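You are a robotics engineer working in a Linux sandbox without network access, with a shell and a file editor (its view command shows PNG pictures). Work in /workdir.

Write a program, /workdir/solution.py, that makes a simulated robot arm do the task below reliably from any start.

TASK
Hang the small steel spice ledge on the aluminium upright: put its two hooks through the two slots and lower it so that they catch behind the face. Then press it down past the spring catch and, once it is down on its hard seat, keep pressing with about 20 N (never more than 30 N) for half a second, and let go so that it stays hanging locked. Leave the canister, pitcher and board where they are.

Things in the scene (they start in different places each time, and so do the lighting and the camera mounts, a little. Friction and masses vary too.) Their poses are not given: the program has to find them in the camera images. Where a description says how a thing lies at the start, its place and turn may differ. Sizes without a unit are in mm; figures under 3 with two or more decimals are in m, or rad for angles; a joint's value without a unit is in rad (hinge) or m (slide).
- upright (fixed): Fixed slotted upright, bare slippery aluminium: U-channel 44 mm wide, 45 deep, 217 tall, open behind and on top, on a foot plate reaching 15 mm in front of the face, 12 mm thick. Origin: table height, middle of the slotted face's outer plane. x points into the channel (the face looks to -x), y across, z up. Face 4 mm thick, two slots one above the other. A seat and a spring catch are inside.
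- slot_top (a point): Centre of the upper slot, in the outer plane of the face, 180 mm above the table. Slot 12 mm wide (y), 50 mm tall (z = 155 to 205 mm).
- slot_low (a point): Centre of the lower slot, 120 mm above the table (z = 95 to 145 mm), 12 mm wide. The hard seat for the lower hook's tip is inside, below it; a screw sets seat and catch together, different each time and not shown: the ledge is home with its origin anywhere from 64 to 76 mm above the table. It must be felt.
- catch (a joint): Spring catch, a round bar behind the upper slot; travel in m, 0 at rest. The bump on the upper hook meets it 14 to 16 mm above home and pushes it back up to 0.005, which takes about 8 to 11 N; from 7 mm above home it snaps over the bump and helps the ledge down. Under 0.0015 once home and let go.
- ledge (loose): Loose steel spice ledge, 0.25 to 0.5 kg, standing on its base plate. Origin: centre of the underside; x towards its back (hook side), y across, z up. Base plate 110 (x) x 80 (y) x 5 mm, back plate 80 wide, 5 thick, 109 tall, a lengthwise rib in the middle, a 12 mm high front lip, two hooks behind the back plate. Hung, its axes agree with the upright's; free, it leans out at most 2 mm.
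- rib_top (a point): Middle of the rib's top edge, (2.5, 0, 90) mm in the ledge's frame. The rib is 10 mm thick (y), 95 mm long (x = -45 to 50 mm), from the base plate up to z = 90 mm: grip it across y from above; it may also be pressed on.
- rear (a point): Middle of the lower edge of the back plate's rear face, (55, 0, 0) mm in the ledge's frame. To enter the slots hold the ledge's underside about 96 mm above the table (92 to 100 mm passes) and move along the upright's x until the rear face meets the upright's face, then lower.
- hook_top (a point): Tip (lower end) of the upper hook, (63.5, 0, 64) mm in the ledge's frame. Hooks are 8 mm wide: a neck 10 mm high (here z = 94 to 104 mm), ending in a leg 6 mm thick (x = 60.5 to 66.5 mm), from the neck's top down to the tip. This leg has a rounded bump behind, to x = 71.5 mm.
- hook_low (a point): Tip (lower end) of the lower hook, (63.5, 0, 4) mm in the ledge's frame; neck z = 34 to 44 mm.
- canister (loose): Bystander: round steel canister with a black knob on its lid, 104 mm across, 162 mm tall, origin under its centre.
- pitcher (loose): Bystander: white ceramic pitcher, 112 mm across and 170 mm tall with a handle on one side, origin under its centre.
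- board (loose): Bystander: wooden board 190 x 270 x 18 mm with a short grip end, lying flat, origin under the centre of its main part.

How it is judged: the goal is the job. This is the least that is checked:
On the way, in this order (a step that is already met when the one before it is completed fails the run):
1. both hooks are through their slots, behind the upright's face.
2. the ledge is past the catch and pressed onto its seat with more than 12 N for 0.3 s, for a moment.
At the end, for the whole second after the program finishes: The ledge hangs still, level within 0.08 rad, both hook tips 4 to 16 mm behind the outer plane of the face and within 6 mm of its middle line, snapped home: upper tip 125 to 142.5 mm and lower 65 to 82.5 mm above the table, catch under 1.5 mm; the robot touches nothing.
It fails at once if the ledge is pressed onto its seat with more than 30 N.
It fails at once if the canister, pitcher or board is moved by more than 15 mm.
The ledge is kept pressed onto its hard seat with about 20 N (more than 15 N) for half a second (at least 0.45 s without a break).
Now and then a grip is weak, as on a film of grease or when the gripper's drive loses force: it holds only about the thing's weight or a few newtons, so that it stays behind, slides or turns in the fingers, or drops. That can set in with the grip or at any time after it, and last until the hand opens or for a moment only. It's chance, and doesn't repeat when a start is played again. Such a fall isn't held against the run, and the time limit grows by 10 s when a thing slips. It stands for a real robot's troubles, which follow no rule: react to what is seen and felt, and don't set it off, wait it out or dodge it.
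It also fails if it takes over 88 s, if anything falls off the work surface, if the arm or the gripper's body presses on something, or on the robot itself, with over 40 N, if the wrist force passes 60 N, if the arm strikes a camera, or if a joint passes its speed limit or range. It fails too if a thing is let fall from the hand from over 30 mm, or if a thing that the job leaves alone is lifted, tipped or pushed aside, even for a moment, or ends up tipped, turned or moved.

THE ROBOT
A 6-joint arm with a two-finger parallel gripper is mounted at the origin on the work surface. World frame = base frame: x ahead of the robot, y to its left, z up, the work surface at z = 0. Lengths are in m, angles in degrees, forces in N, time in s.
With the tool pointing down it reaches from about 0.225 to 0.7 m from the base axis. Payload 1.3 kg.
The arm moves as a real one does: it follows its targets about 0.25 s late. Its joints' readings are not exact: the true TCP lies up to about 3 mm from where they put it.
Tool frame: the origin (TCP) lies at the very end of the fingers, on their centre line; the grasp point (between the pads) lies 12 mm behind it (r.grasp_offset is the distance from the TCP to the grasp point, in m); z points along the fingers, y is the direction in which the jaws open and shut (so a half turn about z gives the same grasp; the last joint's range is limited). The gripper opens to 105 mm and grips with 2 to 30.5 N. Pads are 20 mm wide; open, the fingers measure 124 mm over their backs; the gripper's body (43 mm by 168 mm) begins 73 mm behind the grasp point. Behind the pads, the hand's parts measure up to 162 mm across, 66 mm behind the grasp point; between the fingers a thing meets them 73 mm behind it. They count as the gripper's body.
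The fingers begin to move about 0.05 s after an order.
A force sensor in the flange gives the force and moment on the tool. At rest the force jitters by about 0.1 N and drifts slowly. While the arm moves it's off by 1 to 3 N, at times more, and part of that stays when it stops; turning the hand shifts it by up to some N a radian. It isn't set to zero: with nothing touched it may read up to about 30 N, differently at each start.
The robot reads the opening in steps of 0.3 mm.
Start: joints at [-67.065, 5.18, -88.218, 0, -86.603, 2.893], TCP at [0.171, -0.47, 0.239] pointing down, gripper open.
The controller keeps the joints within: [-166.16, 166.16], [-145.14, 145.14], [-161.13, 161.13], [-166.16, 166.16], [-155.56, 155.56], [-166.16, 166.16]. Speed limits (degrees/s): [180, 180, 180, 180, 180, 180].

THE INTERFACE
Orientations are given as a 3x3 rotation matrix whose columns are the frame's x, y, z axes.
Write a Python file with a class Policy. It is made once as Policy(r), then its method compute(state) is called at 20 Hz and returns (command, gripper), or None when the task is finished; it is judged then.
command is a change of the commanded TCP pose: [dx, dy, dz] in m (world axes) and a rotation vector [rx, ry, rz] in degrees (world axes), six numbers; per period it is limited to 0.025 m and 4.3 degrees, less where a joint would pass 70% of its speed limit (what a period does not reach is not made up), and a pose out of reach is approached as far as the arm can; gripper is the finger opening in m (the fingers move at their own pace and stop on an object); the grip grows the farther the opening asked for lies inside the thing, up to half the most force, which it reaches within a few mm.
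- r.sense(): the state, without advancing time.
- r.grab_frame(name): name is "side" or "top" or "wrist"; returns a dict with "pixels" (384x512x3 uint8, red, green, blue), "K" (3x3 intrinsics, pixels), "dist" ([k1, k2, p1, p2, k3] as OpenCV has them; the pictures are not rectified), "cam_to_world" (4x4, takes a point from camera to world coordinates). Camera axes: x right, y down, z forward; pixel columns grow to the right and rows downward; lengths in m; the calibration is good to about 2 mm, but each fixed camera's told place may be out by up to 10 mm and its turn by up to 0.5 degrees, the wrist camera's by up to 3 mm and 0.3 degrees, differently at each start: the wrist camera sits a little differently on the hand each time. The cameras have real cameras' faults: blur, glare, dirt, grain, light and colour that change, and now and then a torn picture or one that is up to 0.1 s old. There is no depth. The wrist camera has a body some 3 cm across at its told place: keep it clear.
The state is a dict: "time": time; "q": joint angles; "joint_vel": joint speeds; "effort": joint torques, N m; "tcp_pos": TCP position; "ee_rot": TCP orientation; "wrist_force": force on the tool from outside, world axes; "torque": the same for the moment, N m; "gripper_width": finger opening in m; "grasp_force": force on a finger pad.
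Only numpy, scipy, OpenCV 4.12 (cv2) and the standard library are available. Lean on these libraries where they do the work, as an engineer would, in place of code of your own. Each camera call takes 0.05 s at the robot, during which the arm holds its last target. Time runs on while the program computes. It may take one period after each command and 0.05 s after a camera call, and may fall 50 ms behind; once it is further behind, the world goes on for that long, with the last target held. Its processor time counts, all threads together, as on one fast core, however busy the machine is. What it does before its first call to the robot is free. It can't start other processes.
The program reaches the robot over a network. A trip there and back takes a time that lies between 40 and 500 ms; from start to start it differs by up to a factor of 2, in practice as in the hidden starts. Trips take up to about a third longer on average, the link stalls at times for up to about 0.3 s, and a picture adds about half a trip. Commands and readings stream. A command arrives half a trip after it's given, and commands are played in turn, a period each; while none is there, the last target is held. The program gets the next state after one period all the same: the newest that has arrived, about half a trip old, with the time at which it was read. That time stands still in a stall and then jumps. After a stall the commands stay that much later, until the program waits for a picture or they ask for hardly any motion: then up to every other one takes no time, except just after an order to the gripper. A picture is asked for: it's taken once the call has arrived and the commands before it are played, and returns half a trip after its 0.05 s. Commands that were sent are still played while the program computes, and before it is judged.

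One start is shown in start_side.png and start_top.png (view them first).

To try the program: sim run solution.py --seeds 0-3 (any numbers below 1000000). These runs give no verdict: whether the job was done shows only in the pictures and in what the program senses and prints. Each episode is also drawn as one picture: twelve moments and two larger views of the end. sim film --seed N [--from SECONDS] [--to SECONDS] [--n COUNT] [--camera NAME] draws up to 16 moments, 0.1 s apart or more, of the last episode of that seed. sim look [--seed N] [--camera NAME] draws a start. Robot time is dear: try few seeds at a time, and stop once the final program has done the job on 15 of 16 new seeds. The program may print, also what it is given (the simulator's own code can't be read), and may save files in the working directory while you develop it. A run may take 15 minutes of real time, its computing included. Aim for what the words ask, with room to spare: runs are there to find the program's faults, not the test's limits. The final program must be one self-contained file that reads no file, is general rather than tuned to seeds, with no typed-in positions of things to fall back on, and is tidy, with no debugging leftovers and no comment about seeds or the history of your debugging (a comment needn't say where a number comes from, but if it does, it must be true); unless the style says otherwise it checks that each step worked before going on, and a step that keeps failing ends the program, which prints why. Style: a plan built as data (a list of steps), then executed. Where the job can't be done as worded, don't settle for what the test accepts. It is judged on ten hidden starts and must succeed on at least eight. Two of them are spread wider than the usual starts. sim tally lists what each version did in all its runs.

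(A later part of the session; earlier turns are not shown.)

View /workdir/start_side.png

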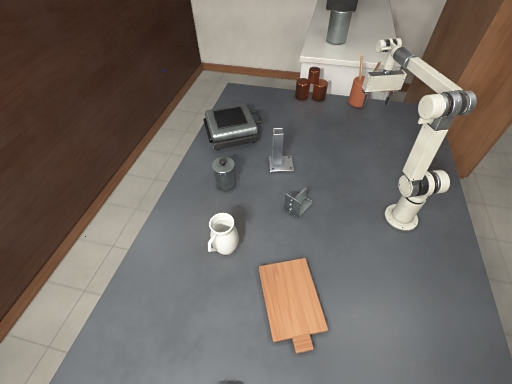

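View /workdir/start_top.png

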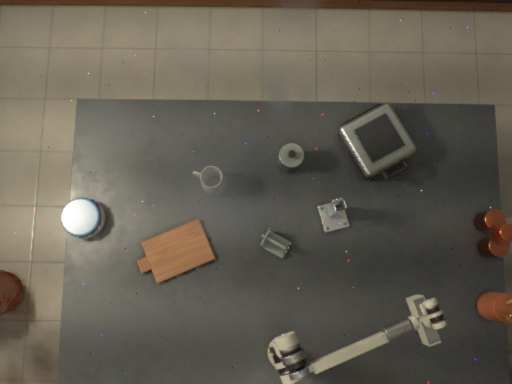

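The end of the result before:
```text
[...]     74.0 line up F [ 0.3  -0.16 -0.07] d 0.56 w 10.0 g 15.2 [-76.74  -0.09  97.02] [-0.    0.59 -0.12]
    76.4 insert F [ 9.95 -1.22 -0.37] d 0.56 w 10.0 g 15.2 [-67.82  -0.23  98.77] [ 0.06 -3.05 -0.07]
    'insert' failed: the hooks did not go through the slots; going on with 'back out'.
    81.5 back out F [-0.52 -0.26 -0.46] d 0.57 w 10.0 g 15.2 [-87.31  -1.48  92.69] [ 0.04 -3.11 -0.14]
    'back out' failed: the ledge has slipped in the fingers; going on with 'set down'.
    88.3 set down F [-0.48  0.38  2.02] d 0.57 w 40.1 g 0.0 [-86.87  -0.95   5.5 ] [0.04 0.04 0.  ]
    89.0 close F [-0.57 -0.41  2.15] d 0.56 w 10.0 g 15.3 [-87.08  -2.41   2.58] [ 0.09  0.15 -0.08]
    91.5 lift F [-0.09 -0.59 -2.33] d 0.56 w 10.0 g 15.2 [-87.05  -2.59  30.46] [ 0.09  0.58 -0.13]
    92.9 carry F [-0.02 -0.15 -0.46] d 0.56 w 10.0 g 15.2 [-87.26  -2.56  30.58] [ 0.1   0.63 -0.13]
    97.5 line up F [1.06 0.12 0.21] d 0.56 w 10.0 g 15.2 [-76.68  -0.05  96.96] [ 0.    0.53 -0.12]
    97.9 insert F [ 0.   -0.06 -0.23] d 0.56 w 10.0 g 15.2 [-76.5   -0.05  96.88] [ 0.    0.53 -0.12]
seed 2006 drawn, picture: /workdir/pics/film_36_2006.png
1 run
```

```bash
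cd /workdir; PYTHONPATH=dev python3 - <<'E'
from ed import *
rep('''        hand[4] = self.grip.tilt
        hand[:3] += apply(ledge''','''        if abs(hand[4] - self.grip.tilt) < 1.5:     # as likely the picture's error as a real turn
            hand[4] = self.grip.tilt
        hand[:3] += apply(ledge''')
rep("aside = (0, 2, -2, 4, -4)[self.misses % 5] * MM","aside = (0, 3, -3)[self.misses % 3] * MM")
rep('''            raise StepFailed("the hooks did not go''','''            level_with_slots = abs(self.ledge_on_upright()[2, 3] - ENTRY_Z) < 6 * MM
            if touching > arm.delay and level_with_slots:
                self.misses += 1
            raise StepFailed("the hooks did not go''')
rep('''        yield from self.check_grip()
        self.misses += 1
''','''        yield from self.check_grip(shift=6 * MM, turn=5)
        if abs(self.hand_for(HUNG_X, ENTRY_Z)[4] - self.grip.tilt) > 3.5:
            raise StepFailed("the ledge has turned too far in the fingers")
        self.gripped = self.held
''')
save()
E
(cat solution.py dev/wrap.py; cat <<'E'
def _bias(job): job.upright=job.upright@pose(y=-0.004)
PLAN.insert(2,Step('bias',_bias,'bias',1))
E
) > dev/miss.py; sim run dev/miss.py --seeds 2006 | grep -v fit_
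```

```text
seed 2006: ran (68.93 s, 12.22 s of it while the program computed)
  peaks (forces smoothed over 0.04 s; joint_speed as a share of its limit): {'wrist_N': 16.54, 'joint_speed': 0.44}
  printed:
    0.0 survey F [ 1.13 -3.97 -5.04] d 0.00 w 105.1 g 0.0 
    4.9 measure upright F [-1.52 -4.17 -4.69] d 0.60 w 105.1 g 0.0 
    4.9 choose approach F [-1.52 -4.17 -4.69] d 0.60 w 105.1 g 0.0 
    8.4 measure ledge F [ 0.61 -4.35 -5.34] d 0.59 w 105.1 g 0.0 
    data/r325527.pkl
    14.0 reach down F [0.99 0.28 0.17] d 0.59 w 40.1 g 0.0 [   7.08 -289.24    5.48] [-48.08   0.04  -0.02]
    14.9 close F [0.37 0.37 0.92] d 0.60 w 10.0 g 15.3 [   5.8  -290.55    3.65] [-48.11   0.23  -0.16]
    17.4 lift F [ 0.83 -0.29 -4.26] d 0.59 w 10.0 g 15.3 [   5.64 -290.21   31.9 ] [-48.09   0.71  -0.12]
    22.5 carry F [-0.14 -0.2  -0.35] d 0.59 w 10.0 g 15.2 [-88.69  -1.52  30.87] [-0.01  0.85 -0.11]
    27.2 line up F [ 0.37 -0.28  0.29] d 0.59 w 10.0 g 15.2 [-77.29  -0.13  97.52] [-0.01  1.04 -0.14]
    30.0 insert F [ 9.97 -1.28 -1.41] d 0.58 w 10.0 g 15.2 [-67.77  -0.26  95.88] [ 0.05 -2.87 -0.07]
    'insert' failed: the hooks did not go through the slots; going on with 'back out'.
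    34.3 back out F [-0.58  0.37 -0.15] d 0.57 w 10.0 g 15.2 [-89.67  -1.58  89.66] [ 0.   -3.48 -0.14]
    'back out' failed: the ledge has turned too far in the fingers; going on with 'set down'.
    40.9 set down F [ 0.54 -0.19  0.47] d 0.57 w 40.1 g 0.0 [-89.19  -1.55   4.67] [ 0.1  -0.05 -0.01]
    41.7 close F [-0.5   0.18 -0.55] d 0.57 w 10.0 g 15.3 [-90.16  -3.12   2.29] [ 0.14  0.09 -0.13]
    44.1 lift F [ 0.71  0.18 -3.86] d 0.57 w 10.0 g 15.2 [-90.69  -3.13  31.16] [ 0.14  0.59 -0.15]
    45.5 carry F [ 0.23  0.05 -1.03] d 0.57 w 10.0 g 15.2 [-90.79  -3.    31.25] [ 0.16  0.53 -0.12]
    50.4 line up F [0.36 0.51 0.65] d 0.57 w 10.0 g 15.2 [-76.99   2.88  97.24] [-0.    0.82 -0.13]
    54.2 insert F [ 5.67 -0.68  0.46] d 0.57 w 10.0 g 15.3 [-57.33   2.78  97.84] [ 0.05  0.8  -0.12]
    64.0 press F [ 1.97  1.3  14.42] d 0.57 w 10.0 g 15.2 [-56.92   3.03  68.59] [ 0.02 -0.51 -0.13]
    65.0 let go F [-0.51 -0.66  3.36] d 0.57 w 32.5 g 0.0 [-53.98   3.12  66.23] [-0.02 -0.96 -0.19]
    67.5 inspect F [-0.19 -0.51  3.23] d 0.57 w 105.1 g 0.0 [-56.89   3.06 231.75] [ 0.03 -0.47 -0.13]
    The ledge hangs locked on the upright.
seed 2006 drawn, picture: /workdir/pics/film_37_2006.png
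1 run
```

```bash
cd /workdir; awk 'length>112{print FNR": "length}' solution.py; md5sum solution.py; sim run solution.py --seeds 3000-3003; sim run solution.py --seeds 3004-3007
```

```text
4db0d0f3ddea1c0619a664e8228ce0a4  solution.py
seed 3000: ran (45.09 s, 2.88 s of it while the program computed)
  peaks (forces smoothed over 0.04 s; joint_speed as a share of its limit): {'wrist_N': 16.05, 'joint_speed': 0.43}
  printed:
    The ledge hangs locked on the upright.
seed 3001: ran (42.18 s, 2.12 s of it while the program computed)
  peaks (forces smoothed over 0.04 s; joint_speed as a share of its limit): {'wrist_N': 18.55, 'joint_speed': 0.52}
  printed:
    The ledge hangs locked on the upright.
seed 3002: ran (46.0 s, 4.17 s of it while the program computed)
  peaks (forces smoothed over 0.04 s; joint_speed as a share of its limit): {'wrist_N': 16.23, 'joint_speed': 0.32}
  printed:
    The ledge hangs locked on the upright.
seed 3003: ran (46.3 s, 2.2 s of it while the program computed)
  peaks (forces smoothed over 0.04 s; joint_speed as a share of its limit): {'wrist_N': 18.13, 'joint_speed': 0.44}
  printed:
    The ledge hangs locked on the upright.
seed 3000 drawn, picture: /workdir/pics/film_41_3000.png
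seed 3001 drawn, picture: /workdir/pics/film_41_3001.png
seed 3002 drawn, picture: /workdir/pics/film_41_3002.png
seed 3003 drawn, picture: /workdir/pics/film_41_3003.png
4 run
seed 3004: ran (17.49 s, 2.28 s of it while the program computed)
  peaks (forces smoothed over 0.04 s; joint_speed as a share of its limit): {'wrist_N': 0.6, 'joint_speed': 0.31}
  printed:
    'choose approach' failed: something stands too near the face to hang the ledge without moving it; going on with 'survey'.
    Giving up at 'choose approach': something stands too near the face to hang the ledge without moving it.
seed 3005: ran (41.32 s, 2.18 s of it while the program computed)
  peaks (forces smoothed over 0.04 s; joint_speed as a share of its limit): {'wrist_N': 15.18, 'joint_speed': 0.35}
  printed:
    The ledge hangs locked on the upright.
seed 3006: ran (61.97 s, 9.72 s of it while the program computed)
  peaks (forces smoothed over 0.04 s; joint_speed as a share of its limit): {'wrist_N': 17.97, 'joint_speed': 0.37}
  printed:
    'lift' failed: the ledge has slipped in the fingers; going on with 'set down'.
    'lift' failed: the ledge has slipped in the fingers; going on with 'set down'.
    The ledge hangs locked on the upright.
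seed 3007: ran (15.89 s, 2.23 s of it while the program computed)
  peaks (forces smoothed over 0.04 s; joint_speed as a share of its limit): {'wrist_N': 0.72, 'joint_speed': 0.23}
  printed:
    'choose approach' failed: something stands too near the face to hang the ledge without moving it; going on with 'survey'.
    Giving up at 'choose approach': something stands too near the face to hang the ledge without moving it.
seed 3004 drawn, picture: /workdir/pics/film_45_3004.png
seed 3005 drawn, picture: /workdir/pics/film_45_3005.png
seed 3006 drawn, picture: /workdir/pics/film_45_3006.png
seed 3007 drawn, picture: /workdir/pics/film_45_3007.png
4 run
```

```bash
cd /workdir; (cat solution.py dev/wrap.py; cat <<'E'
def _info(job):
    Ui=np.linalg.inv(job.upright)
    P=np.array([[*apply(Ui,[*(p.centre+job.top_error),0])[:2],p.radius,p.height] for p in job.posts])*1e3
    print(P[np.hypot(P[:,0]+110,P[:,1])<130],job.top_error)
    yield from job.go_overhead(hand_state(job.upright@tool_pose((-.10,0,.24,180,25)))); job.arm.look()
    LOG['posts']=[(p.centre+job.top_error,p.radius,p.height) for p in job.posts]
PLAN[2:]=[Step('i',_info,'i',1)]
E
) > dev/short.py; sim run dev/short.py --seeds 3004;  sim run dev/short.py --seeds 3007; python3 - <<'E'
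import pickle,sys,glob,os
sys.path.insert(0,'.')
from solution import *
R=[]
for n,f in zip(sorted(glob.glob('data/r*.pkl'),key=os.path.getmtime)[-2:],('3004','3007')):
    print(n);L=pickle.load(open(n,'rb'))
    v=View([L['frames'][-1][1]]);im=cv2.cvtColor(cv2.resize(np.clip(v.grey,0,255).astype(np.uint8),None,fx=1.5,fy=1.5),8);a=np.arange(0,6.28,.15)
    for c,r,h in L['posts']:
      for z,col in((h,(0,0,255)),(.05,(0,255,0))):
        for q in v.project(np.c_[c[0]+r*np.cos(a),c[1]+r*np.sin(a),z+0*a]):
            if abs(q).max()<2000: cv2.circle(im,tuple((q*1.5).astype(int)),1,col,-1)
    for q in v.edges(LEDGE_COARSE,L['upright']@pose(-.055,0,.07))[1]: cv2.circle(im,tuple((q*1.5).astype(int)),1,(255,128,0),-1)
    R.append(np.hstack([im,cv2.resize(cv2.imread(f'pics/film_45_{f}.png')[770:962,860:1116],None,fx=3,fy=3,interpolation=cv2.INTER_CUBIC)]))
cv2.imwrite('m.png',np.vstack(R))
E
```

View /workdir/m.png

```text
seed 3004: ran (9.52 s, 1.07 s of it while the program computed)
  peaks (forces smoothed over 0.04 s; joint_speed as a share of its limit): {'wrist_N': 0.58, 'joint_speed': 0.29}
  printed:
    0.0 survey F [-3.04 -2.55 -2.39] d 0.00 w 105.1 g 0.0 
          fit_standing 0.79 [697.62 -52.04  -3.24] [-176.8     0.06   -0.14] cpu 0.14
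          fit_standing 0.80 [697.57 -52.03  -3.21] [-176.78    0.06   -0.15] cpu 0.14
    6.0 measure upright F [-0.11 -1.36 -1.53] d 0.60 w 105.1 g 0.0 
    [[-106.74  -55.08   54.    145.  ]
     [-106.74  -55.08   20.    162.  ]] [-0.01 -0.01]
    The ledge hangs locked on the upright.
seed 3004 drawn, picture: /workdir/pics/film_46_3004.png
1 run
seed 3007: ran (9.19 s, 1.1 s of it while the program computed)
  peaks (forces smoothed over 0.04 s; joint_speed as a share of its limit): {'wrist_N': 0.6, 'joint_speed': 0.23}
  printed:
    0.0 survey F [-1.67 -1.2  -3.28] d 0.00 w 105.1 g 0.0 
          fit_standing 0.82 [604.25 -50.5   -1.6 ] [-174.54    0.08   -0.07] cpu 0.16
          fit_standing 0.82 [604.23 -50.48  -1.93] [-174.55    0.12   -0.11] cpu 0.16
    5.4 measure upright F [ 1.04  0.52 -3.24] d 0.60 w 105.1 g 0.0 
    [[-168.73   -7.29   54.    145.  ]
     [-168.73   -7.29   20.    162.  ]] [-0.   -0.01]
    The ledge hangs locked on the upright.
seed 3007 drawn, picture: /workdir/pics/film_47_3007.png
1 run
data/r300010.pkl
data/r289796.pkl
```

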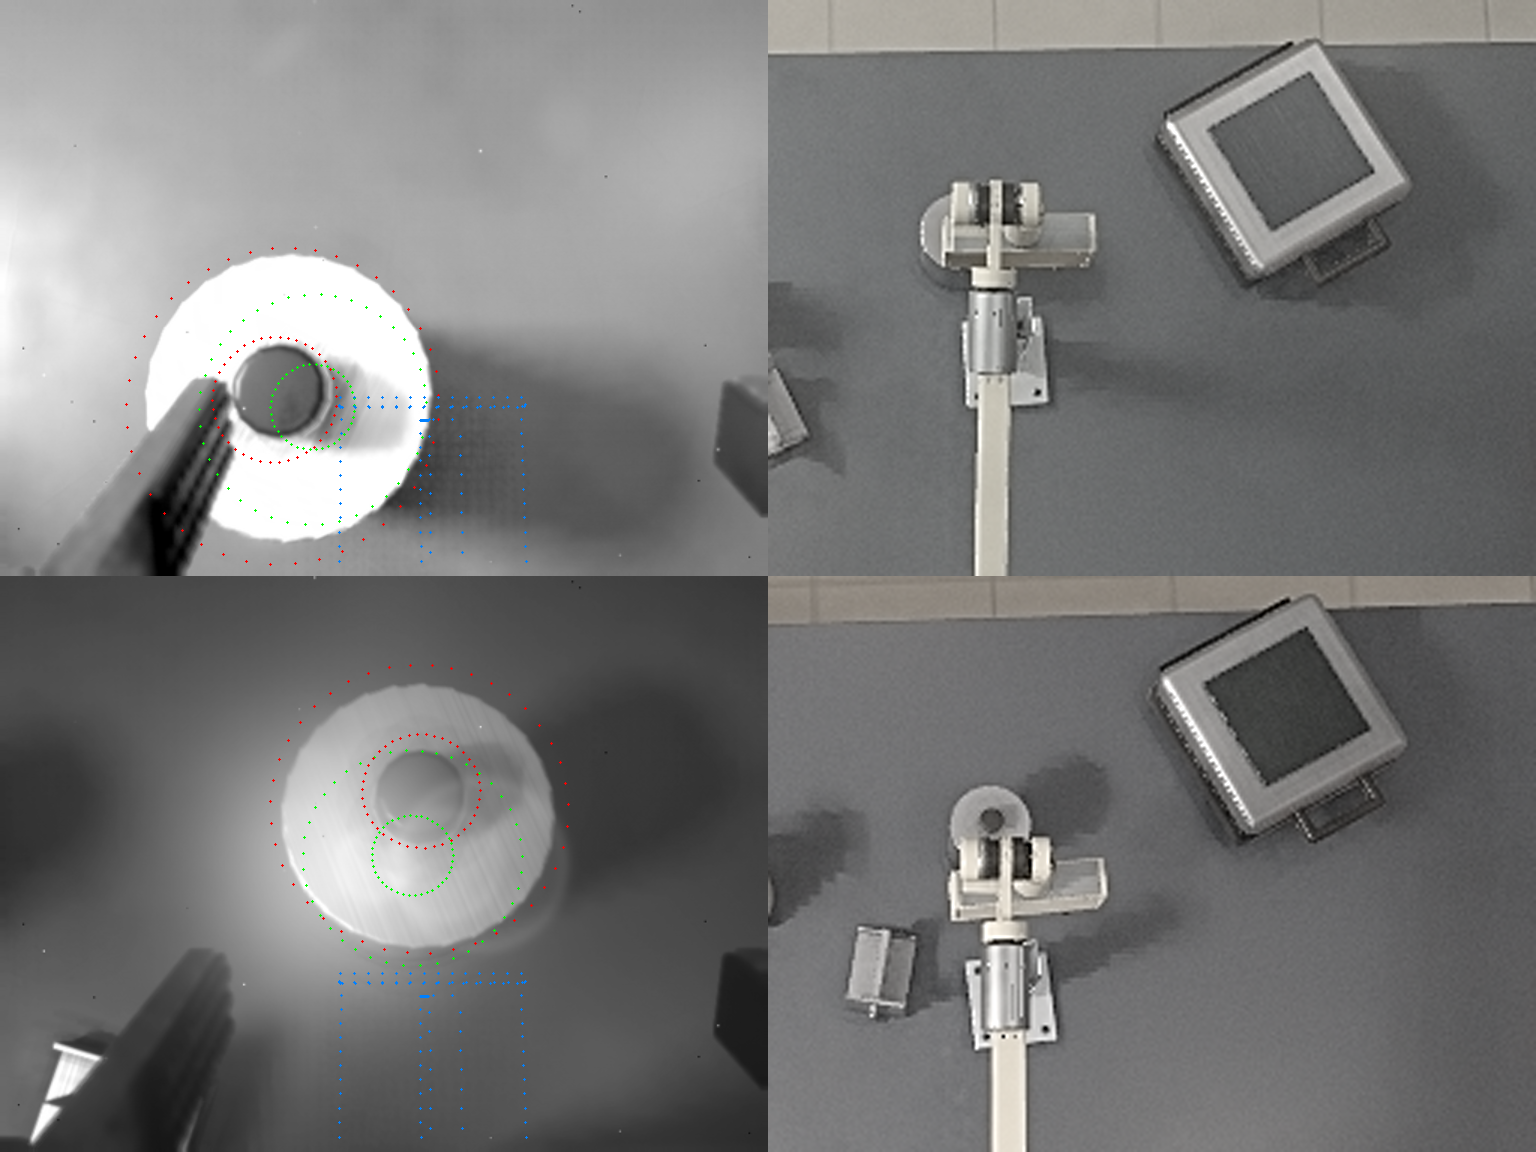

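```bash
cd /workdir; p=$(sim film --seed 3006 --from 14 --to 36 --n 16 --camera wrist | cut -d' ' -f2); cp $p a.png; sim run solution.py --seeds 3008-3011 | grep -v drawn; sim run solution.py --seeds 3012-3015 | grep -v drawn
```

View /workdir/a.png

```text
seed 3008: ran (16.86 s, 2.28 s of it while the program computed)
  peaks (forces smoothed over 0.04 s; joint_speed as a share of its limit): {'wrist_N': 0.63, 'joint_speed': 0.28}
  printed:
    'choose approach' failed: something stands too near the face to hang the ledge without moving it; going on with 'survey'.
    Giving up at 'choose approach': something stands too near the face to hang the ledge without moving it.
seed 3009: ran (44.04 s, 2.21 s of it while the program computed)
  peaks (forces smoothed over 0.04 s; joint_speed as a share of its limit): {'wrist_N': 16.22, 'joint_speed': 0.44}
  printed:
    The ledge hangs locked on the upright.
seed 3010: ran (42.38 s, 2.18 s of it while the program computed)
  peaks (forces smoothed over 0.04 s; joint_speed as a share of its limit): {'wrist_N': 16.81, 'joint_speed': 0.42}
  printed:
    The ledge hangs locked on the upright.
seed 3011: ran (42.84 s, 2.16 s of it while the program computed)
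  peaks (forces smoothed over 0.04 s; joint_speed as a share of its limit): {'wrist_N': 16.85, 'joint_speed': 0.43}
  printed:
    The ledge hangs locked on the upright.
4 run
seed 3012: ran (39.72 s, 2.13 s of it while the program computed)
  peaks (forces smoothed over 0.04 s; joint_speed as a share of its limit): {'wrist_N': 17.84, 'joint_speed': 0.48}
  printed:
    The ledge hangs locked on the upright.
seed 3013: ran (45.58 s, 2.79 s of it while the program computed)
  peaks (forces smoothed over 0.04 s; joint_speed as a share of its limit): {'wrist_N': 16.65, 'joint_speed': 0.41}
  printed:
    The ledge hangs locked on the upright.
seed 3014: ran (52.19 s, 3.08 s of it while the program computed)
  peaks (forces smoothed over 0.04 s; joint_speed as a share of its limit): {'wrist_N': 13.21, 'joint_speed': 0.46}
  printed:
    The ledge hangs locked on the upright.
seed 3015: ran (42.48 s, 4.63 s of it while the program computed)
  peaks (forces smoothed over 0.04 s; joint_speed as a share of its limit): {'wrist_N': 16.67, 'joint_speed': 0.33}
  printed:
    The ledge hangs locked on the upright.
4 run
```

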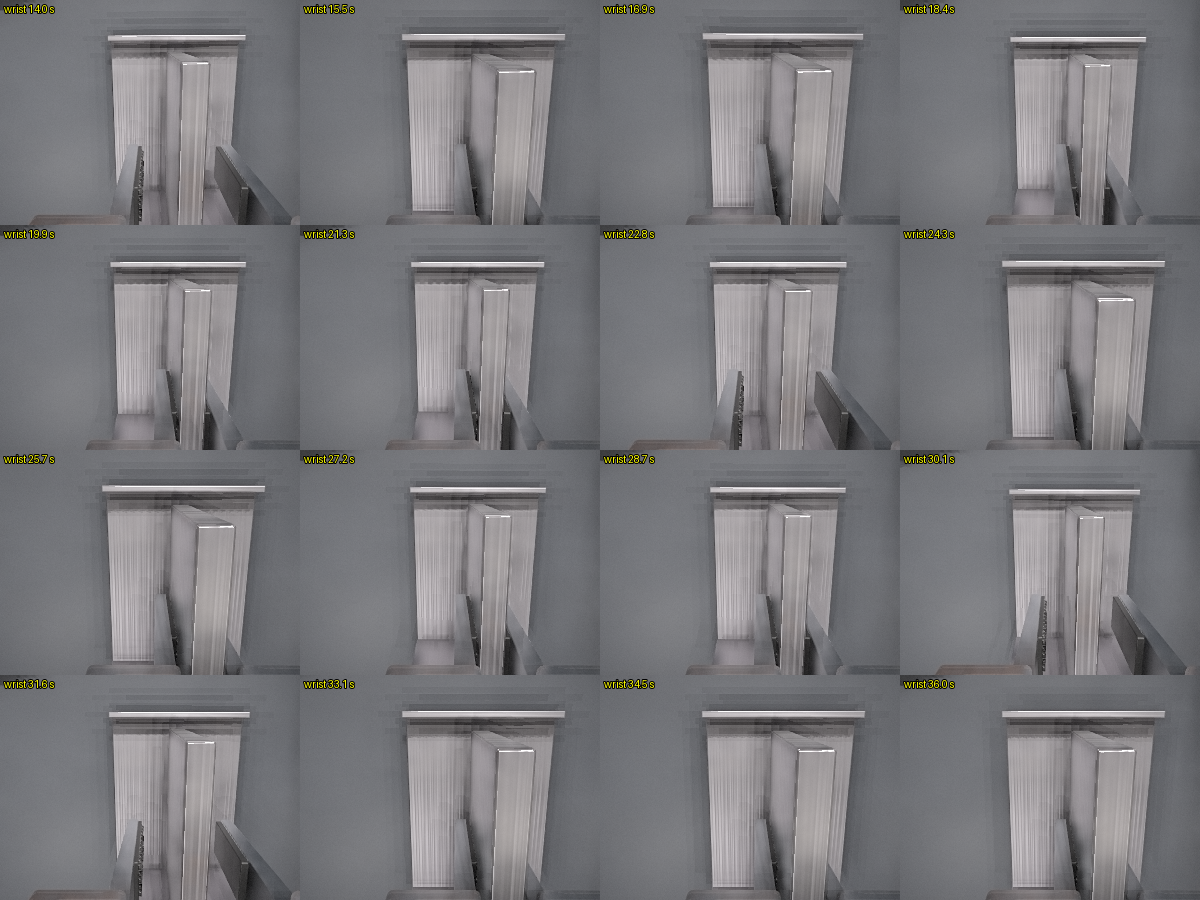

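```bash
cd /workdir; : > looks.txt; for s in 3004 3007 3008 $(seq 4000 4099); do echo $s $(sim look --seed $s --camera top | cut -d' ' -f2) >> looks.txt; done; cat > dev/dist.py <<'E'
import sys;sys.path.insert(0,'.')
from solution import *
import pickle,types
from multiprocessing import Pool
cv2.setNumThreads(0)
p0=pickle.load(open('data/p0.pkl','rb'))
def one(l):
    s,p=l.split();f=dict(p0['top'],pixels=cv2.imread(p))
    j=Job(Arm(types.SimpleNamespace(sense=lambda:p0['st'],grab_frame=lambda _:f)))
    try: list(j.survey())
    except StepFailed as e: return s+' SURVEY '+str(e)
    ok='ok'
    try: j.choose_approach()
    except StepFailed: ok='REFUSED'
    try: j.choose_grip()
    except StepFailed: ok+=' NOGRIP'
    fp=j.floor_plan(GRIPS[0],with_upright=False);H=np.array([hand_state(j.approach(x,ENTRY_Z)@grip_pose(GRIPS[0])) for x in np.linspace(CLEAR_X,HUNG_X,8)]);r=fp.room(H)*1e3
    def room(q): fp.posts=[q];return fp.room(H).min()
    q=min(j.posts,key=room);c=apply(np.linalg.inv(j.upright),[*q.centre,0])*1e3
    if r.min()<9 or ok!='ok' or j.swing or spare_reach(j.stage(j.grip))<0: return '%s %s swing %d hung %.0f way %.0f by r=%.0f at %.0f %.0f tilt %d'%(s,ok,j.swing,r[-1],r.min(),q.radius*1e3,*c[:2],j.grip.tilt)
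for x in Pool(4).map(one,open('looks.txt').read().splitlines()):
    if x: print(x)
E
OMP_NUM_THREADS=1 python3 dev/dist.py
```

```text
3004 REFUSED swing 0 hung -29 way -38 by r=54 at -100 -65 tilt 0
3007 REFUSED swing -24 hung 0 way -21 by r=54 at -164 -6 tilt 0
3008 REFUSED swing -24 hung -24 way -41 by r=54 at -140 -15 tilt 0
4002 REFUSED swing -24 hung -11 way -15 by r=54 at -132 -78 tilt 0
4007 ok swing -8 hung 29 way 20 by r=54 at -126 -139 tilt 0
4016 ok swing 16 hung 25 way 15 by r=20 at -155 42 tilt 0
4024 ok swing -8 hung 24 way 17 by r=54 at -116 -140 tilt 15
4025 ok swing -24 hung 8 way 3 by r=54 at -114 -120 tilt 0
4030 ok swing 24 hung 15 way 7 by r=20 at -120 74 tilt 23
4036 REFUSED swing -24 hung -20 way -22 by r=54 at -87 -108 tilt 0
4041 ok swing 8 hung 20 way 11 by r=20 at -163 -8 tilt 0
4057 ok swing -16 hung 6 way 6 by r=54 at -90 -138 tilt 23
4062 ok swing 0 hung 40 way 23 by r=20 at -114 115 tilt 0
4068 ok swing -8 hung 32 way 20 by r=54 at -191 -69 tilt 0
4070 REFUSED swing 24 hung -19 way -27 by r=20 at -111 22 tilt 15
4074 REFUSED swing -24 hung -16 way -33 by r=54 at -108 -78 tilt 8
4078 REFUSED swing -24 hung -21 way -21 by r=54 at -75 -115 tilt 23
4080 ok swing -8 hung 34 way 17 by r=54 at -140 -126 tilt 0
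4093 ok swing -24 hung 8 way -2 by r=54 at -120 -109 tilt 0
4094 ok swing -8 hung 31 way 20 by r=54 at -130 -137 tilt 15
4095 REFUSED swing -24 hung 3 way -9 by r=54 at -125 -95 tilt 0
4098 ok swing 8 hung 15 way 8 by r=20 at -92 104 tilt 8
```

```bash
cd /workdir; PYTHONPATH=dev python3 - <<'E'
from ed import *
rep("    CAMERA_HEADROOM = 0.115                                   # above the TCP\n","")
rep('''        self.body, self.camera = (-22 - 150 * lean, 22, -84, 84), (0, 85 - 130 * lean, -2, 36)
''','''        # Gripper body and wrist camera: outline, and headroom above the TCP.
        self.hand_parts = [((-22 - 150 * lean, 22, -84, 84), 0.072 - 0.04 * lean),
                           ((0, 85 - 130 * lean, -2, 36), 0.115)]
''')
rep('''            gaps = [box_distance(p, self.body)]
            if height > np.min(z) + self.CAMERA_HEADROOM:
                gaps.append(box_distance(p, self.camera))
''','''            gaps = [box_distance(p, box) for box, headroom in self.hand_parts
                    if height > np.min(z) + headroom]
''')
rep("            gap = np.minimum(gap, np.min(gaps, axis=0) - radius)\n","            for distance in gaps:\n                gap = np.minimum(gap, distance - radius)\n")
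between("            at_stage, on_way =","            options.append((merit, swing",'''            at_stage, on_way = plan.room(hands(stages, CARRY_Z)), others.room(hands(way_in, ENTRY_Z))
            from_above = at_stage.max() < TIGHT
            if from_above:
                at_stage = plan.room(hands(stages, ENTRY_Z))
            merit = -lack(at_stage.max()) - lack(on_way).mean() - (0.4 * swing) ** 2
            merit += 50 * min(on_way.min() / MM, 0) - 60 * from_above
''')
rep("        if room < -6 * MM: ","        room = min(room, *others.room(hands([HUNG_X], HOME_Z[0])))\n        if room < -6 * MM: ")
rep("# more than the margins in the outlines can account for","# beyond the outlines' margins and the cameras' error")
rep("plan.room(stage) > 8 * MM","plan.room(stage) > TIGHT")
rep("HOOK_TIPS = ","TIGHT = 8 * MM                  # with less room before the face, the ledge comes in from above\nHOOK_TIPS = ")
save()
E
OMP_NUM_THREADS=1 python3 dev/dist.py; md5sum solution.py; for s in 4036 4078 4095; do sim run solution.py --seeds $s; done
```

```text
3004 REFUSED swing -24 hung -29 way -29 by r=54 at -100 -65 tilt 0
3007 REFUSED swing -24 hung 0 way -21 by r=54 at -164 -6 tilt 0
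3008 REFUSED swing -24 hung -24 way -41 by r=54 at -140 -15 tilt 0
4002 REFUSED swing -24 hung -11 way -11 by r=54 at -132 -78 tilt 8
4007 ok swing -8 hung 46 way 46 by r=54 at -126 -139 tilt 0
4016 ok swing 16 hung 25 way 15 by r=20 at -155 42 tilt 0
4024 ok swing -8 hung 47 way 47 by r=54 at -116 -140 tilt 15
4030 ok swing 16 hung 15 way 10 by r=20 at -143 49 tilt 8
4041 ok swing 8 hung 20 way 11 by r=20 at -163 -8 tilt 0
4057 ok swing -8 hung 44 way 44 by r=54 at -90 -138 tilt 23
4062 ok swing 0 hung 48 way 40 by r=20 at -144 99 tilt 0
4068 ok swing -8 hung 32 way 20 by r=54 at -191 -69 tilt 0
4070 REFUSED swing 24 hung -19 way -27 by r=20 at -111 22 tilt 15
4074 REFUSED swing -24 hung -16 way -16 by r=54 at -108 -78 tilt 15
4080 ok swing -8 hung 37 way 37 by r=54 at -140 -126 tilt 0
4094 ok swing -8 hung 45 way 45 by r=54 at -130 -137 tilt 15
4095 ok swing -8 hung 3 way 3 by r=54 at -125 -95 tilt 0
4098 ok swing 8 hung 41 way 41 by r=20 at -126 99 tilt 8
fd95c980b302862d5ae51d2854fc835b  solution.py
seed 4036: ran (15.05 s, 2.26 s of it while the program computed)
  peaks (forces smoothed over 0.04 s; joint_speed as a share of its limit): {'wrist_N': 0.61, 'joint_speed': 0.27}
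  printed:
    'choose approach' failed: something stands too near the face to hang the ledge without moving it; going on with 'survey'.
    Giving up at 'choose approach': something stands too near the face to hang the ledge without moving it.
seed 4036 drawn, picture: /workdir/pics/film_56_4036.png
1 run
seed 4078: ran (15.76 s, 2.13 s of it while the program computed)
  peaks (forces smoothed over 0.04 s; joint_speed as a share of its limit): {'wrist_N': 0.6, 'joint_speed': 0.29}
  printed:
    'choose approach' failed: something stands too near the face to hang the ledge without moving it; going on with 'survey'.
    Giving up at 'choose approach': something stands too near the face to hang the ledge without moving it.
seed 4078 drawn, picture: /workdir/pics/film_57_4078.png
1 run
seed 4095: ran (44.42 s, 2.18 s of it while the program computed)
  peaks (forces smoothed over 0.04 s; joint_speed as a share of its limit): {'wrist_N': 17.43, 'joint_speed': 0.31}
  printed:
    The ledge hangs locked on the upright.
seed 4095 drawn, picture: /workdir/pics/film_58_4095.png
1 run
```

```bash
cd /workdir; PYTHONPATH=dev python3 - <<'E'
from ed import *
rep("        room = min(room, *others.room(hands([HUNG_X], HOME_Z[0])))\n","")
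between("        return next((g for g in GRIPS","    def low_route",'''        """The first grip that reaches the stage at this height and leaves the hand room at home."""
        def suits(grip):
            home = hand_state(self.approach(HUNG_X, HOME_Z[0]) @ grip_pose(grip))
            room = self.floor_plan(grip, with_upright=False).room(home, with_ledge=False)
            return room > TIGHT and spare_reach(self.stage(grip, z)) > 6 * MM
        return next(filter(suits, GRIPS), GRIPS[-1])

''')
save()
E
OMP_NUM_THREADS=1 python3 dev/dist.py | grep -v " ok swing"; md5sum solution.py; for s in 4036 4078; do sim run solution.py --seeds $s; done
```

```text
3004 REFUSED swing -24 hung -29 way -29 by r=54 at -100 -65 tilt 0
3007 REFUSED swing -24 hung 0 way -21 by r=54 at -164 -6 tilt 0
3008 REFUSED swing -24 hung -24 way -41 by r=54 at -140 -15 tilt 0
4002 REFUSED swing -24 hung -11 way -11 by r=54 at -132 -78 tilt 8
4070 REFUSED swing 24 hung -19 way -27 by r=20 at -111 22 tilt 15
4074 REFUSED swing -24 hung -16 way -16 by r=54 at -108 -78 tilt 15
a2f70bcf8a80d604841835ed8f666e4b  solution.py
seed 4036: ran (41.7 s, 1.98 s of it while the program computed)
  peaks (forces smoothed over 0.04 s; joint_speed as a share of its limit): {'wrist_N': 15.89, 'joint_speed': 0.47}
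  printed:
    The ledge hangs locked on the upright.
seed 4036 drawn, picture: /workdir/pics/film_59_4036.png
1 run
seed 4078: ran (43.85 s, 2.02 s of it while the program computed)
  peaks (forces smoothed over 0.04 s; joint_speed as a share of its limit): {'wrist_N': 14.06, 'joint_speed': 0.47}
  printed:
    The ledge hangs locked on the upright.
seed 4078 drawn, picture: /workdir/pics/film_60_4078.png
1 run
```

```bash
cd /workdir; for r in 5000-5003 5004-5007 5008-5011 5012-5015; do sim run solution.py --seeds $r | grep -v drawn | tee last.txt; grep -q -E "stopped|Traceback" last.txt && break; done; md5sum solution.py
```

```text
seed 5000: ran (49.96 s, 2.09 s of it while the program computed)
  peaks (forces smoothed over 0.04 s; joint_speed as a share of its limit): {'wrist_N': 12.68, 'joint_speed': 0.3}
  printed:
    The ledge hangs locked on the upright.
seed 5001: ran (43.26 s, 2.2 s of it while the program computed)
  peaks (forces smoothed over 0.04 s; joint_speed as a share of its limit): {'wrist_N': 16.19, 'joint_speed': 0.41}
  printed:
    The ledge hangs locked on the upright.
seed 5002: ran (48.56 s, 2.15 s of it while the program computed)
  peaks (forces smoothed over 0.04 s; joint_speed as a share of its limit): {'wrist_N': 14.3, 'joint_speed': 0.42}
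  printed:
    The ledge hangs locked on the upright.
seed 5003: ran (43.91 s, 1.93 s of it while the program computed)
  peaks (forces smoothed over 0.04 s; joint_speed as a share of its limit): {'wrist_N': 16.36, 'joint_speed': 0.24}
  printed:
    The ledge hangs locked on the upright.
4 run
seed 5004: ran (44.32 s, 3.2 s of it while the program computed)
  peaks (forces smoothed over 0.04 s; joint_speed as a share of its limit): {'wrist_N': 17.83, 'joint_speed': 0.31}
  printed:
    The ledge hangs locked on the upright.
seed 5005: ran (39.48 s, 2.14 s of it while the program computed)
  peaks (forces smoothed over 0.04 s; joint_speed as a share of its limit): {'wrist_N': 16.95, 'joint_speed': 0.32}
  printed:
    The ledge hangs locked on the upright.
seed 5006: ran (43.68 s, 2.34 s of it while the program computed)
  peaks (forces smoothed over 0.04 s; joint_speed as a share of its limit): {'wrist_N': 16.19, 'joint_speed': 0.44}
  printed:
    The ledge hangs locked on the upright.
seed 5007: ran (53.46 s, 6.49 s of it while the program computed)
  peaks (forces smoothed over 0.04 s; joint_speed as a share of its limit): {'wrist_N': 17.5, 'joint_speed': 0.36}
  printed:
    'lift' failed: the ledge has slipped in the fingers; going on with 'set down'.
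    The ledge hangs locked on the upright.
4 run
seed 5008: ran (46.69 s, 2.26 s of it while the program computed)
  peaks (forces smoothed over 0.04 s; joint_speed as a share of its limit): {'wrist_N': 18.91, 'joint_speed': 0.44}
  printed:
    The ledge hangs locked on the upright.
seed 5009: ran (40.79 s, 2.22 s of it while the program computed)
  peaks (forces smoothed over 0.04 s; joint_speed as a share of its limit): {'wrist_N': 17.01, 'joint_speed': 0.38}
  printed:
    The ledge hangs locked on the upright.
seed 5010: ran (42.59 s, 2.3 s of it while the program computed)
  peaks (forces smoothed over 0.04 s; joint_speed as a share of its limit): {'wrist_N': 15.84, 'joint_speed': 0.34}
  printed:
    The ledge hangs locked on the upright.
seed 5011: ran (44.98 s, 4.23 s of it while the program computed)
  peaks (forces smoothed over 0.04 s; joint_speed as a share of its limit): {'wrist_N': 17.29, 'joint_speed': 0.44}
  printed:
    The ledge hangs locked on the upright.
4 run
seed 5012: ran (43.4 s, 3.49 s of it while the program computed)
  peaks (forces smoothed over 0.04 s; joint_speed as a share of its limit): {'wrist_N': 16.07, 'joint_speed': 0.48}
  printed:
    The ledge hangs locked on the upright.
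seed 5013: ran (42.07 s, 2.33 s of it while the program computed)
  peaks (forces smoothed over 0.04 s; joint_speed as a share of its limit): {'wrist_N': 16.15, 'joint_speed': 0.38}
  printed:
    The ledge hangs locked on the upright.
seed 5014: ran (45.18 s, 2.26 s of it while the program computed)
  peaks (forces smoothed over 0.04 s; joint_speed as a share of its limit): {'wrist_N': 14.57, 'joint_speed': 0.44}
  printed:
    The ledge hangs locked on the upright.
seed 5015: ran (39.45 s, 2.75 s of it while the program computed)
  peaks (forces smoothed over 0.04 s; joint_speed as a share of its limit): {'wrist_N': 16.58, 'joint_speed': 0.51}
  printed:
    The ledge hangs locked on the upright.
4 run
a2f70bcf8a80d604841835ed8f666e4b  solution.py
```

```bash
cd /workdir; cat > dev/final.py <<'E'
import cv2,numpy as np,glob,subprocess
A=[];B=[]
for s in [*range(5000,5016),4036,4078]:
    f=cv2.imread(glob.glob(f'pics/film_*_{s}.png')[0]);w=cv2.resize(f[675:,:600],(300,225));cv2.putText(w,str(s),(5,40),0,.6,(0,255,0),2);A.append(w)
    p=subprocess.run(f'sim film --seed {s} --n 2 --camera top'.split(),capture_output=True,text=True).stdout.split()[-1]
    t=cv2.imread(p)
    if s==5000: print(t.shape)
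    W=t.shape[0]*4//3;a,b=t[:,:W],t[:,W:2*W];g=lambda x:cv2.cvtColor(x,6)
    d=np.dstack([g(a),g(a),g(b)]);H=t.shape[0];B.append(cv2.resize(d[int(.24*H):int(.84*H),int(.22*W):int(.82*W)],(300,225)))
cv2.imwrite('m.png',np.vstack([np.hstack(X[k:k+6]) for X in(A,B) for k in(0,6,12)]))
E
python3 dev/final.py; sim tally | tail -25; grep -niE "seed|debug|open\(|pickle" solution.py; awk 'length>112' solution.py; python3 - <<'E'
import ast,re
s=open('/workdir/solution.py').read()
names=[n.name for n in ast.walk(ast.parse(s)) if isinstance(n,(ast.FunctionDef,ast.ClassDef))]+re.findall(r'\b[A-Z][A-Z_]{2,}\b',s)
print('used once:',[n for n in set(names) if len(re.findall(r'\b'+n+r'\b',s))<2])
E
```

View /workdir/m.png

```text
(450, 1200, 3)
versions 1-16: 22 runs
version 17, dev/logged.py: 1 runs, on seeds 1000; peak wrist force 13 N, highest fall 0 mm, largest shift of a thing to be left alone 0 mm
version 18, dev/short.py: 1 runs, on seeds 1002; peak wrist force 4 N, highest fall 0 mm, largest shift of a thing to be left alone 0 mm
version 19, solution.py: 8 runs, on seeds 2000-2007; peak wrist force 18 N, highest fall 35 mm, largest shift of a thing to be left alone 18 mm
version 20, dev/short.py: 1 runs, on seeds 2006; peak wrist force 4 N, highest fall 0 mm, largest shift of a thing to be left alone 0 mm
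version 21, dev/short.py: 1 runs, on seeds 2000; peak wrist force 1 N, highest fall 0 mm, largest shift of a thing to be left alone 0 mm
version 22, dev/logged.py: 1 runs, on seeds 2000; peak wrist force 17 N, highest fall 0 mm, largest shift of a thing to be left alone 0 mm
version 23, dev/miss.py: 1 runs, on seeds 2006; peak wrist force 12 N, highest fall 1 mm, largest shift of a thing to be left alone 0 mm
version 24, dev/miss.py: 1 runs, on seeds 2006; peak wrist force 16 N, highest fall 1 mm, largest shift of a thing to be left alone 0 mm
version 25, solution.py: 16 runs, on seeds 3000-3015; peak wrist force 19 N, highest fall 0 mm, largest shift of a thing to be left alone 0 mm
version 26, dev/short.py: 2 runs, on seeds 3004,3007; peak wrist force 1 N, highest fall 0 mm, largest shift of a thing to be left alone 0 mm
version 27, solution.py: 3 runs, on seeds 4036,4078,4095; peak wrist force 17 N, highest fall 0 mm, largest shift of a thing to be left alone 0 mm
version 28, solution.py as it stands: 18 runs, on seeds 4036,4078,5000-5015; peak wrist force 19 N, highest fall 0 mm, largest shift of a thing to be left alone 0 mm
used once: ['BORDER_REPLICATE', 'compute', 'Policy']
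```

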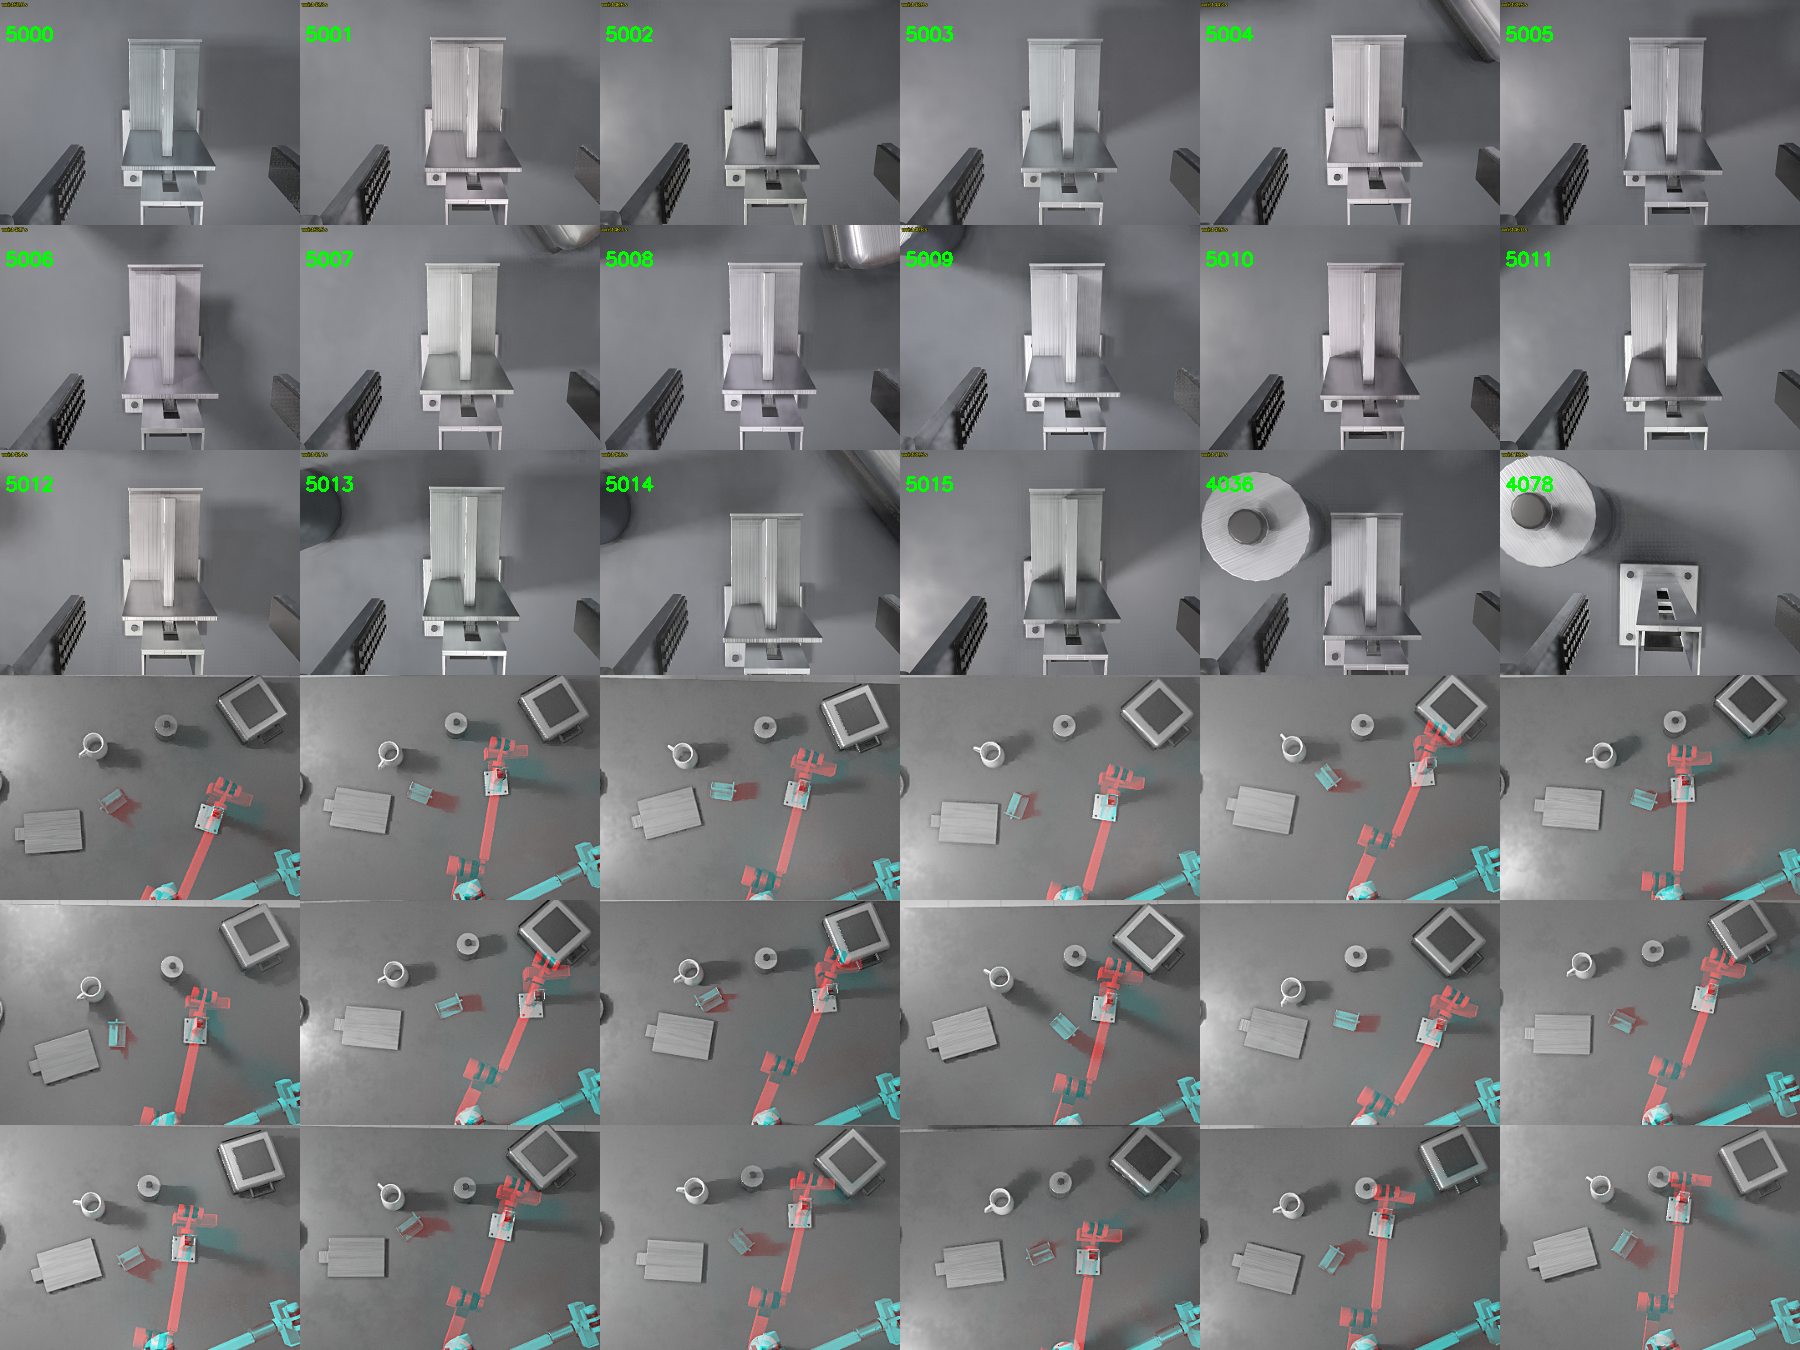

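View /workdir/pics/film_60_4078.png

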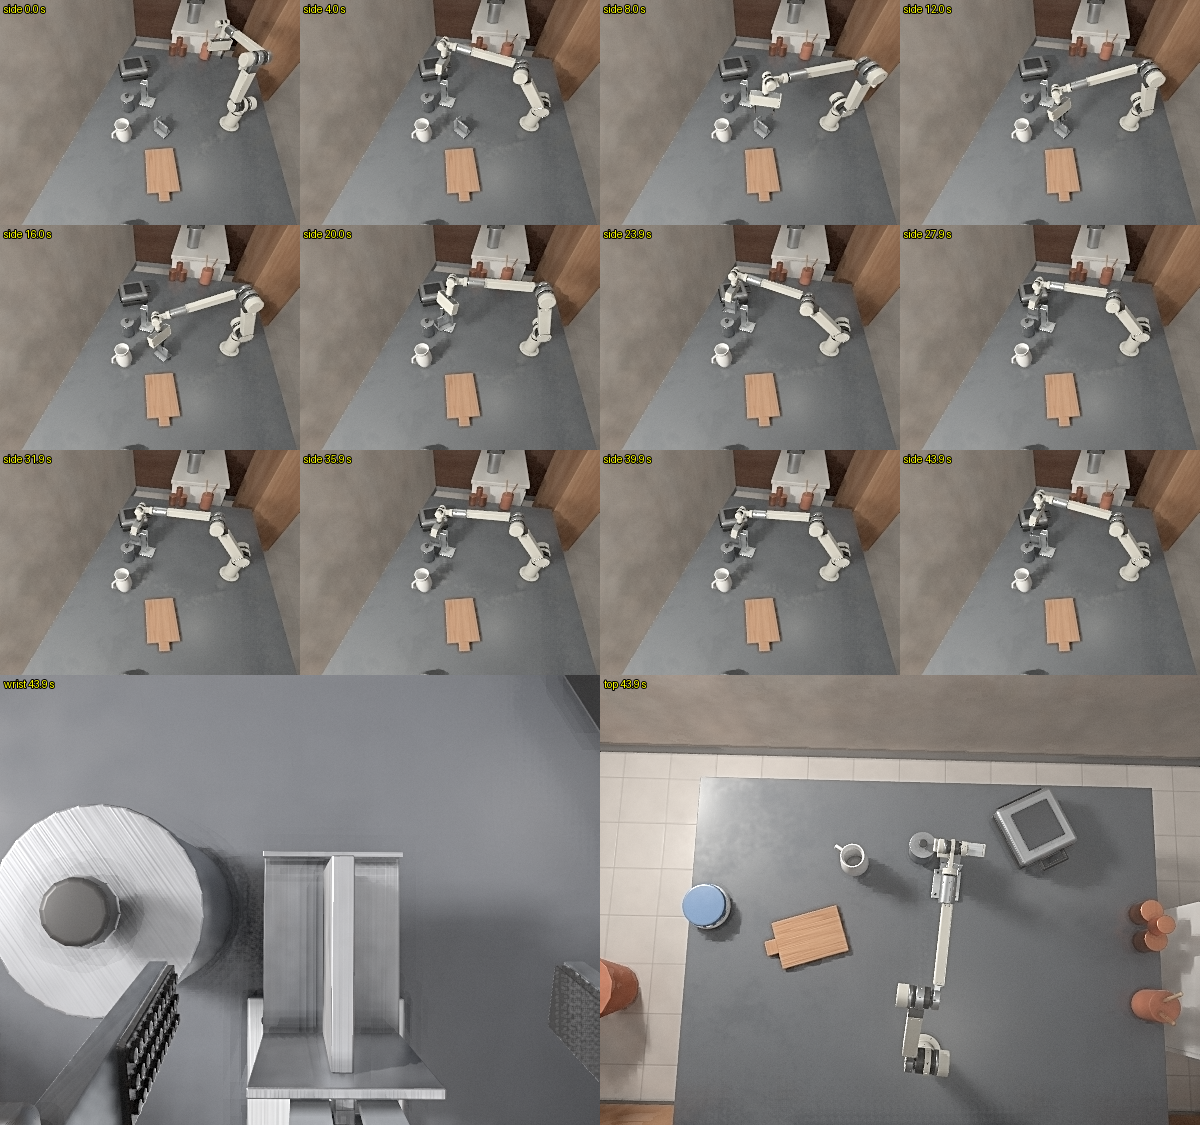

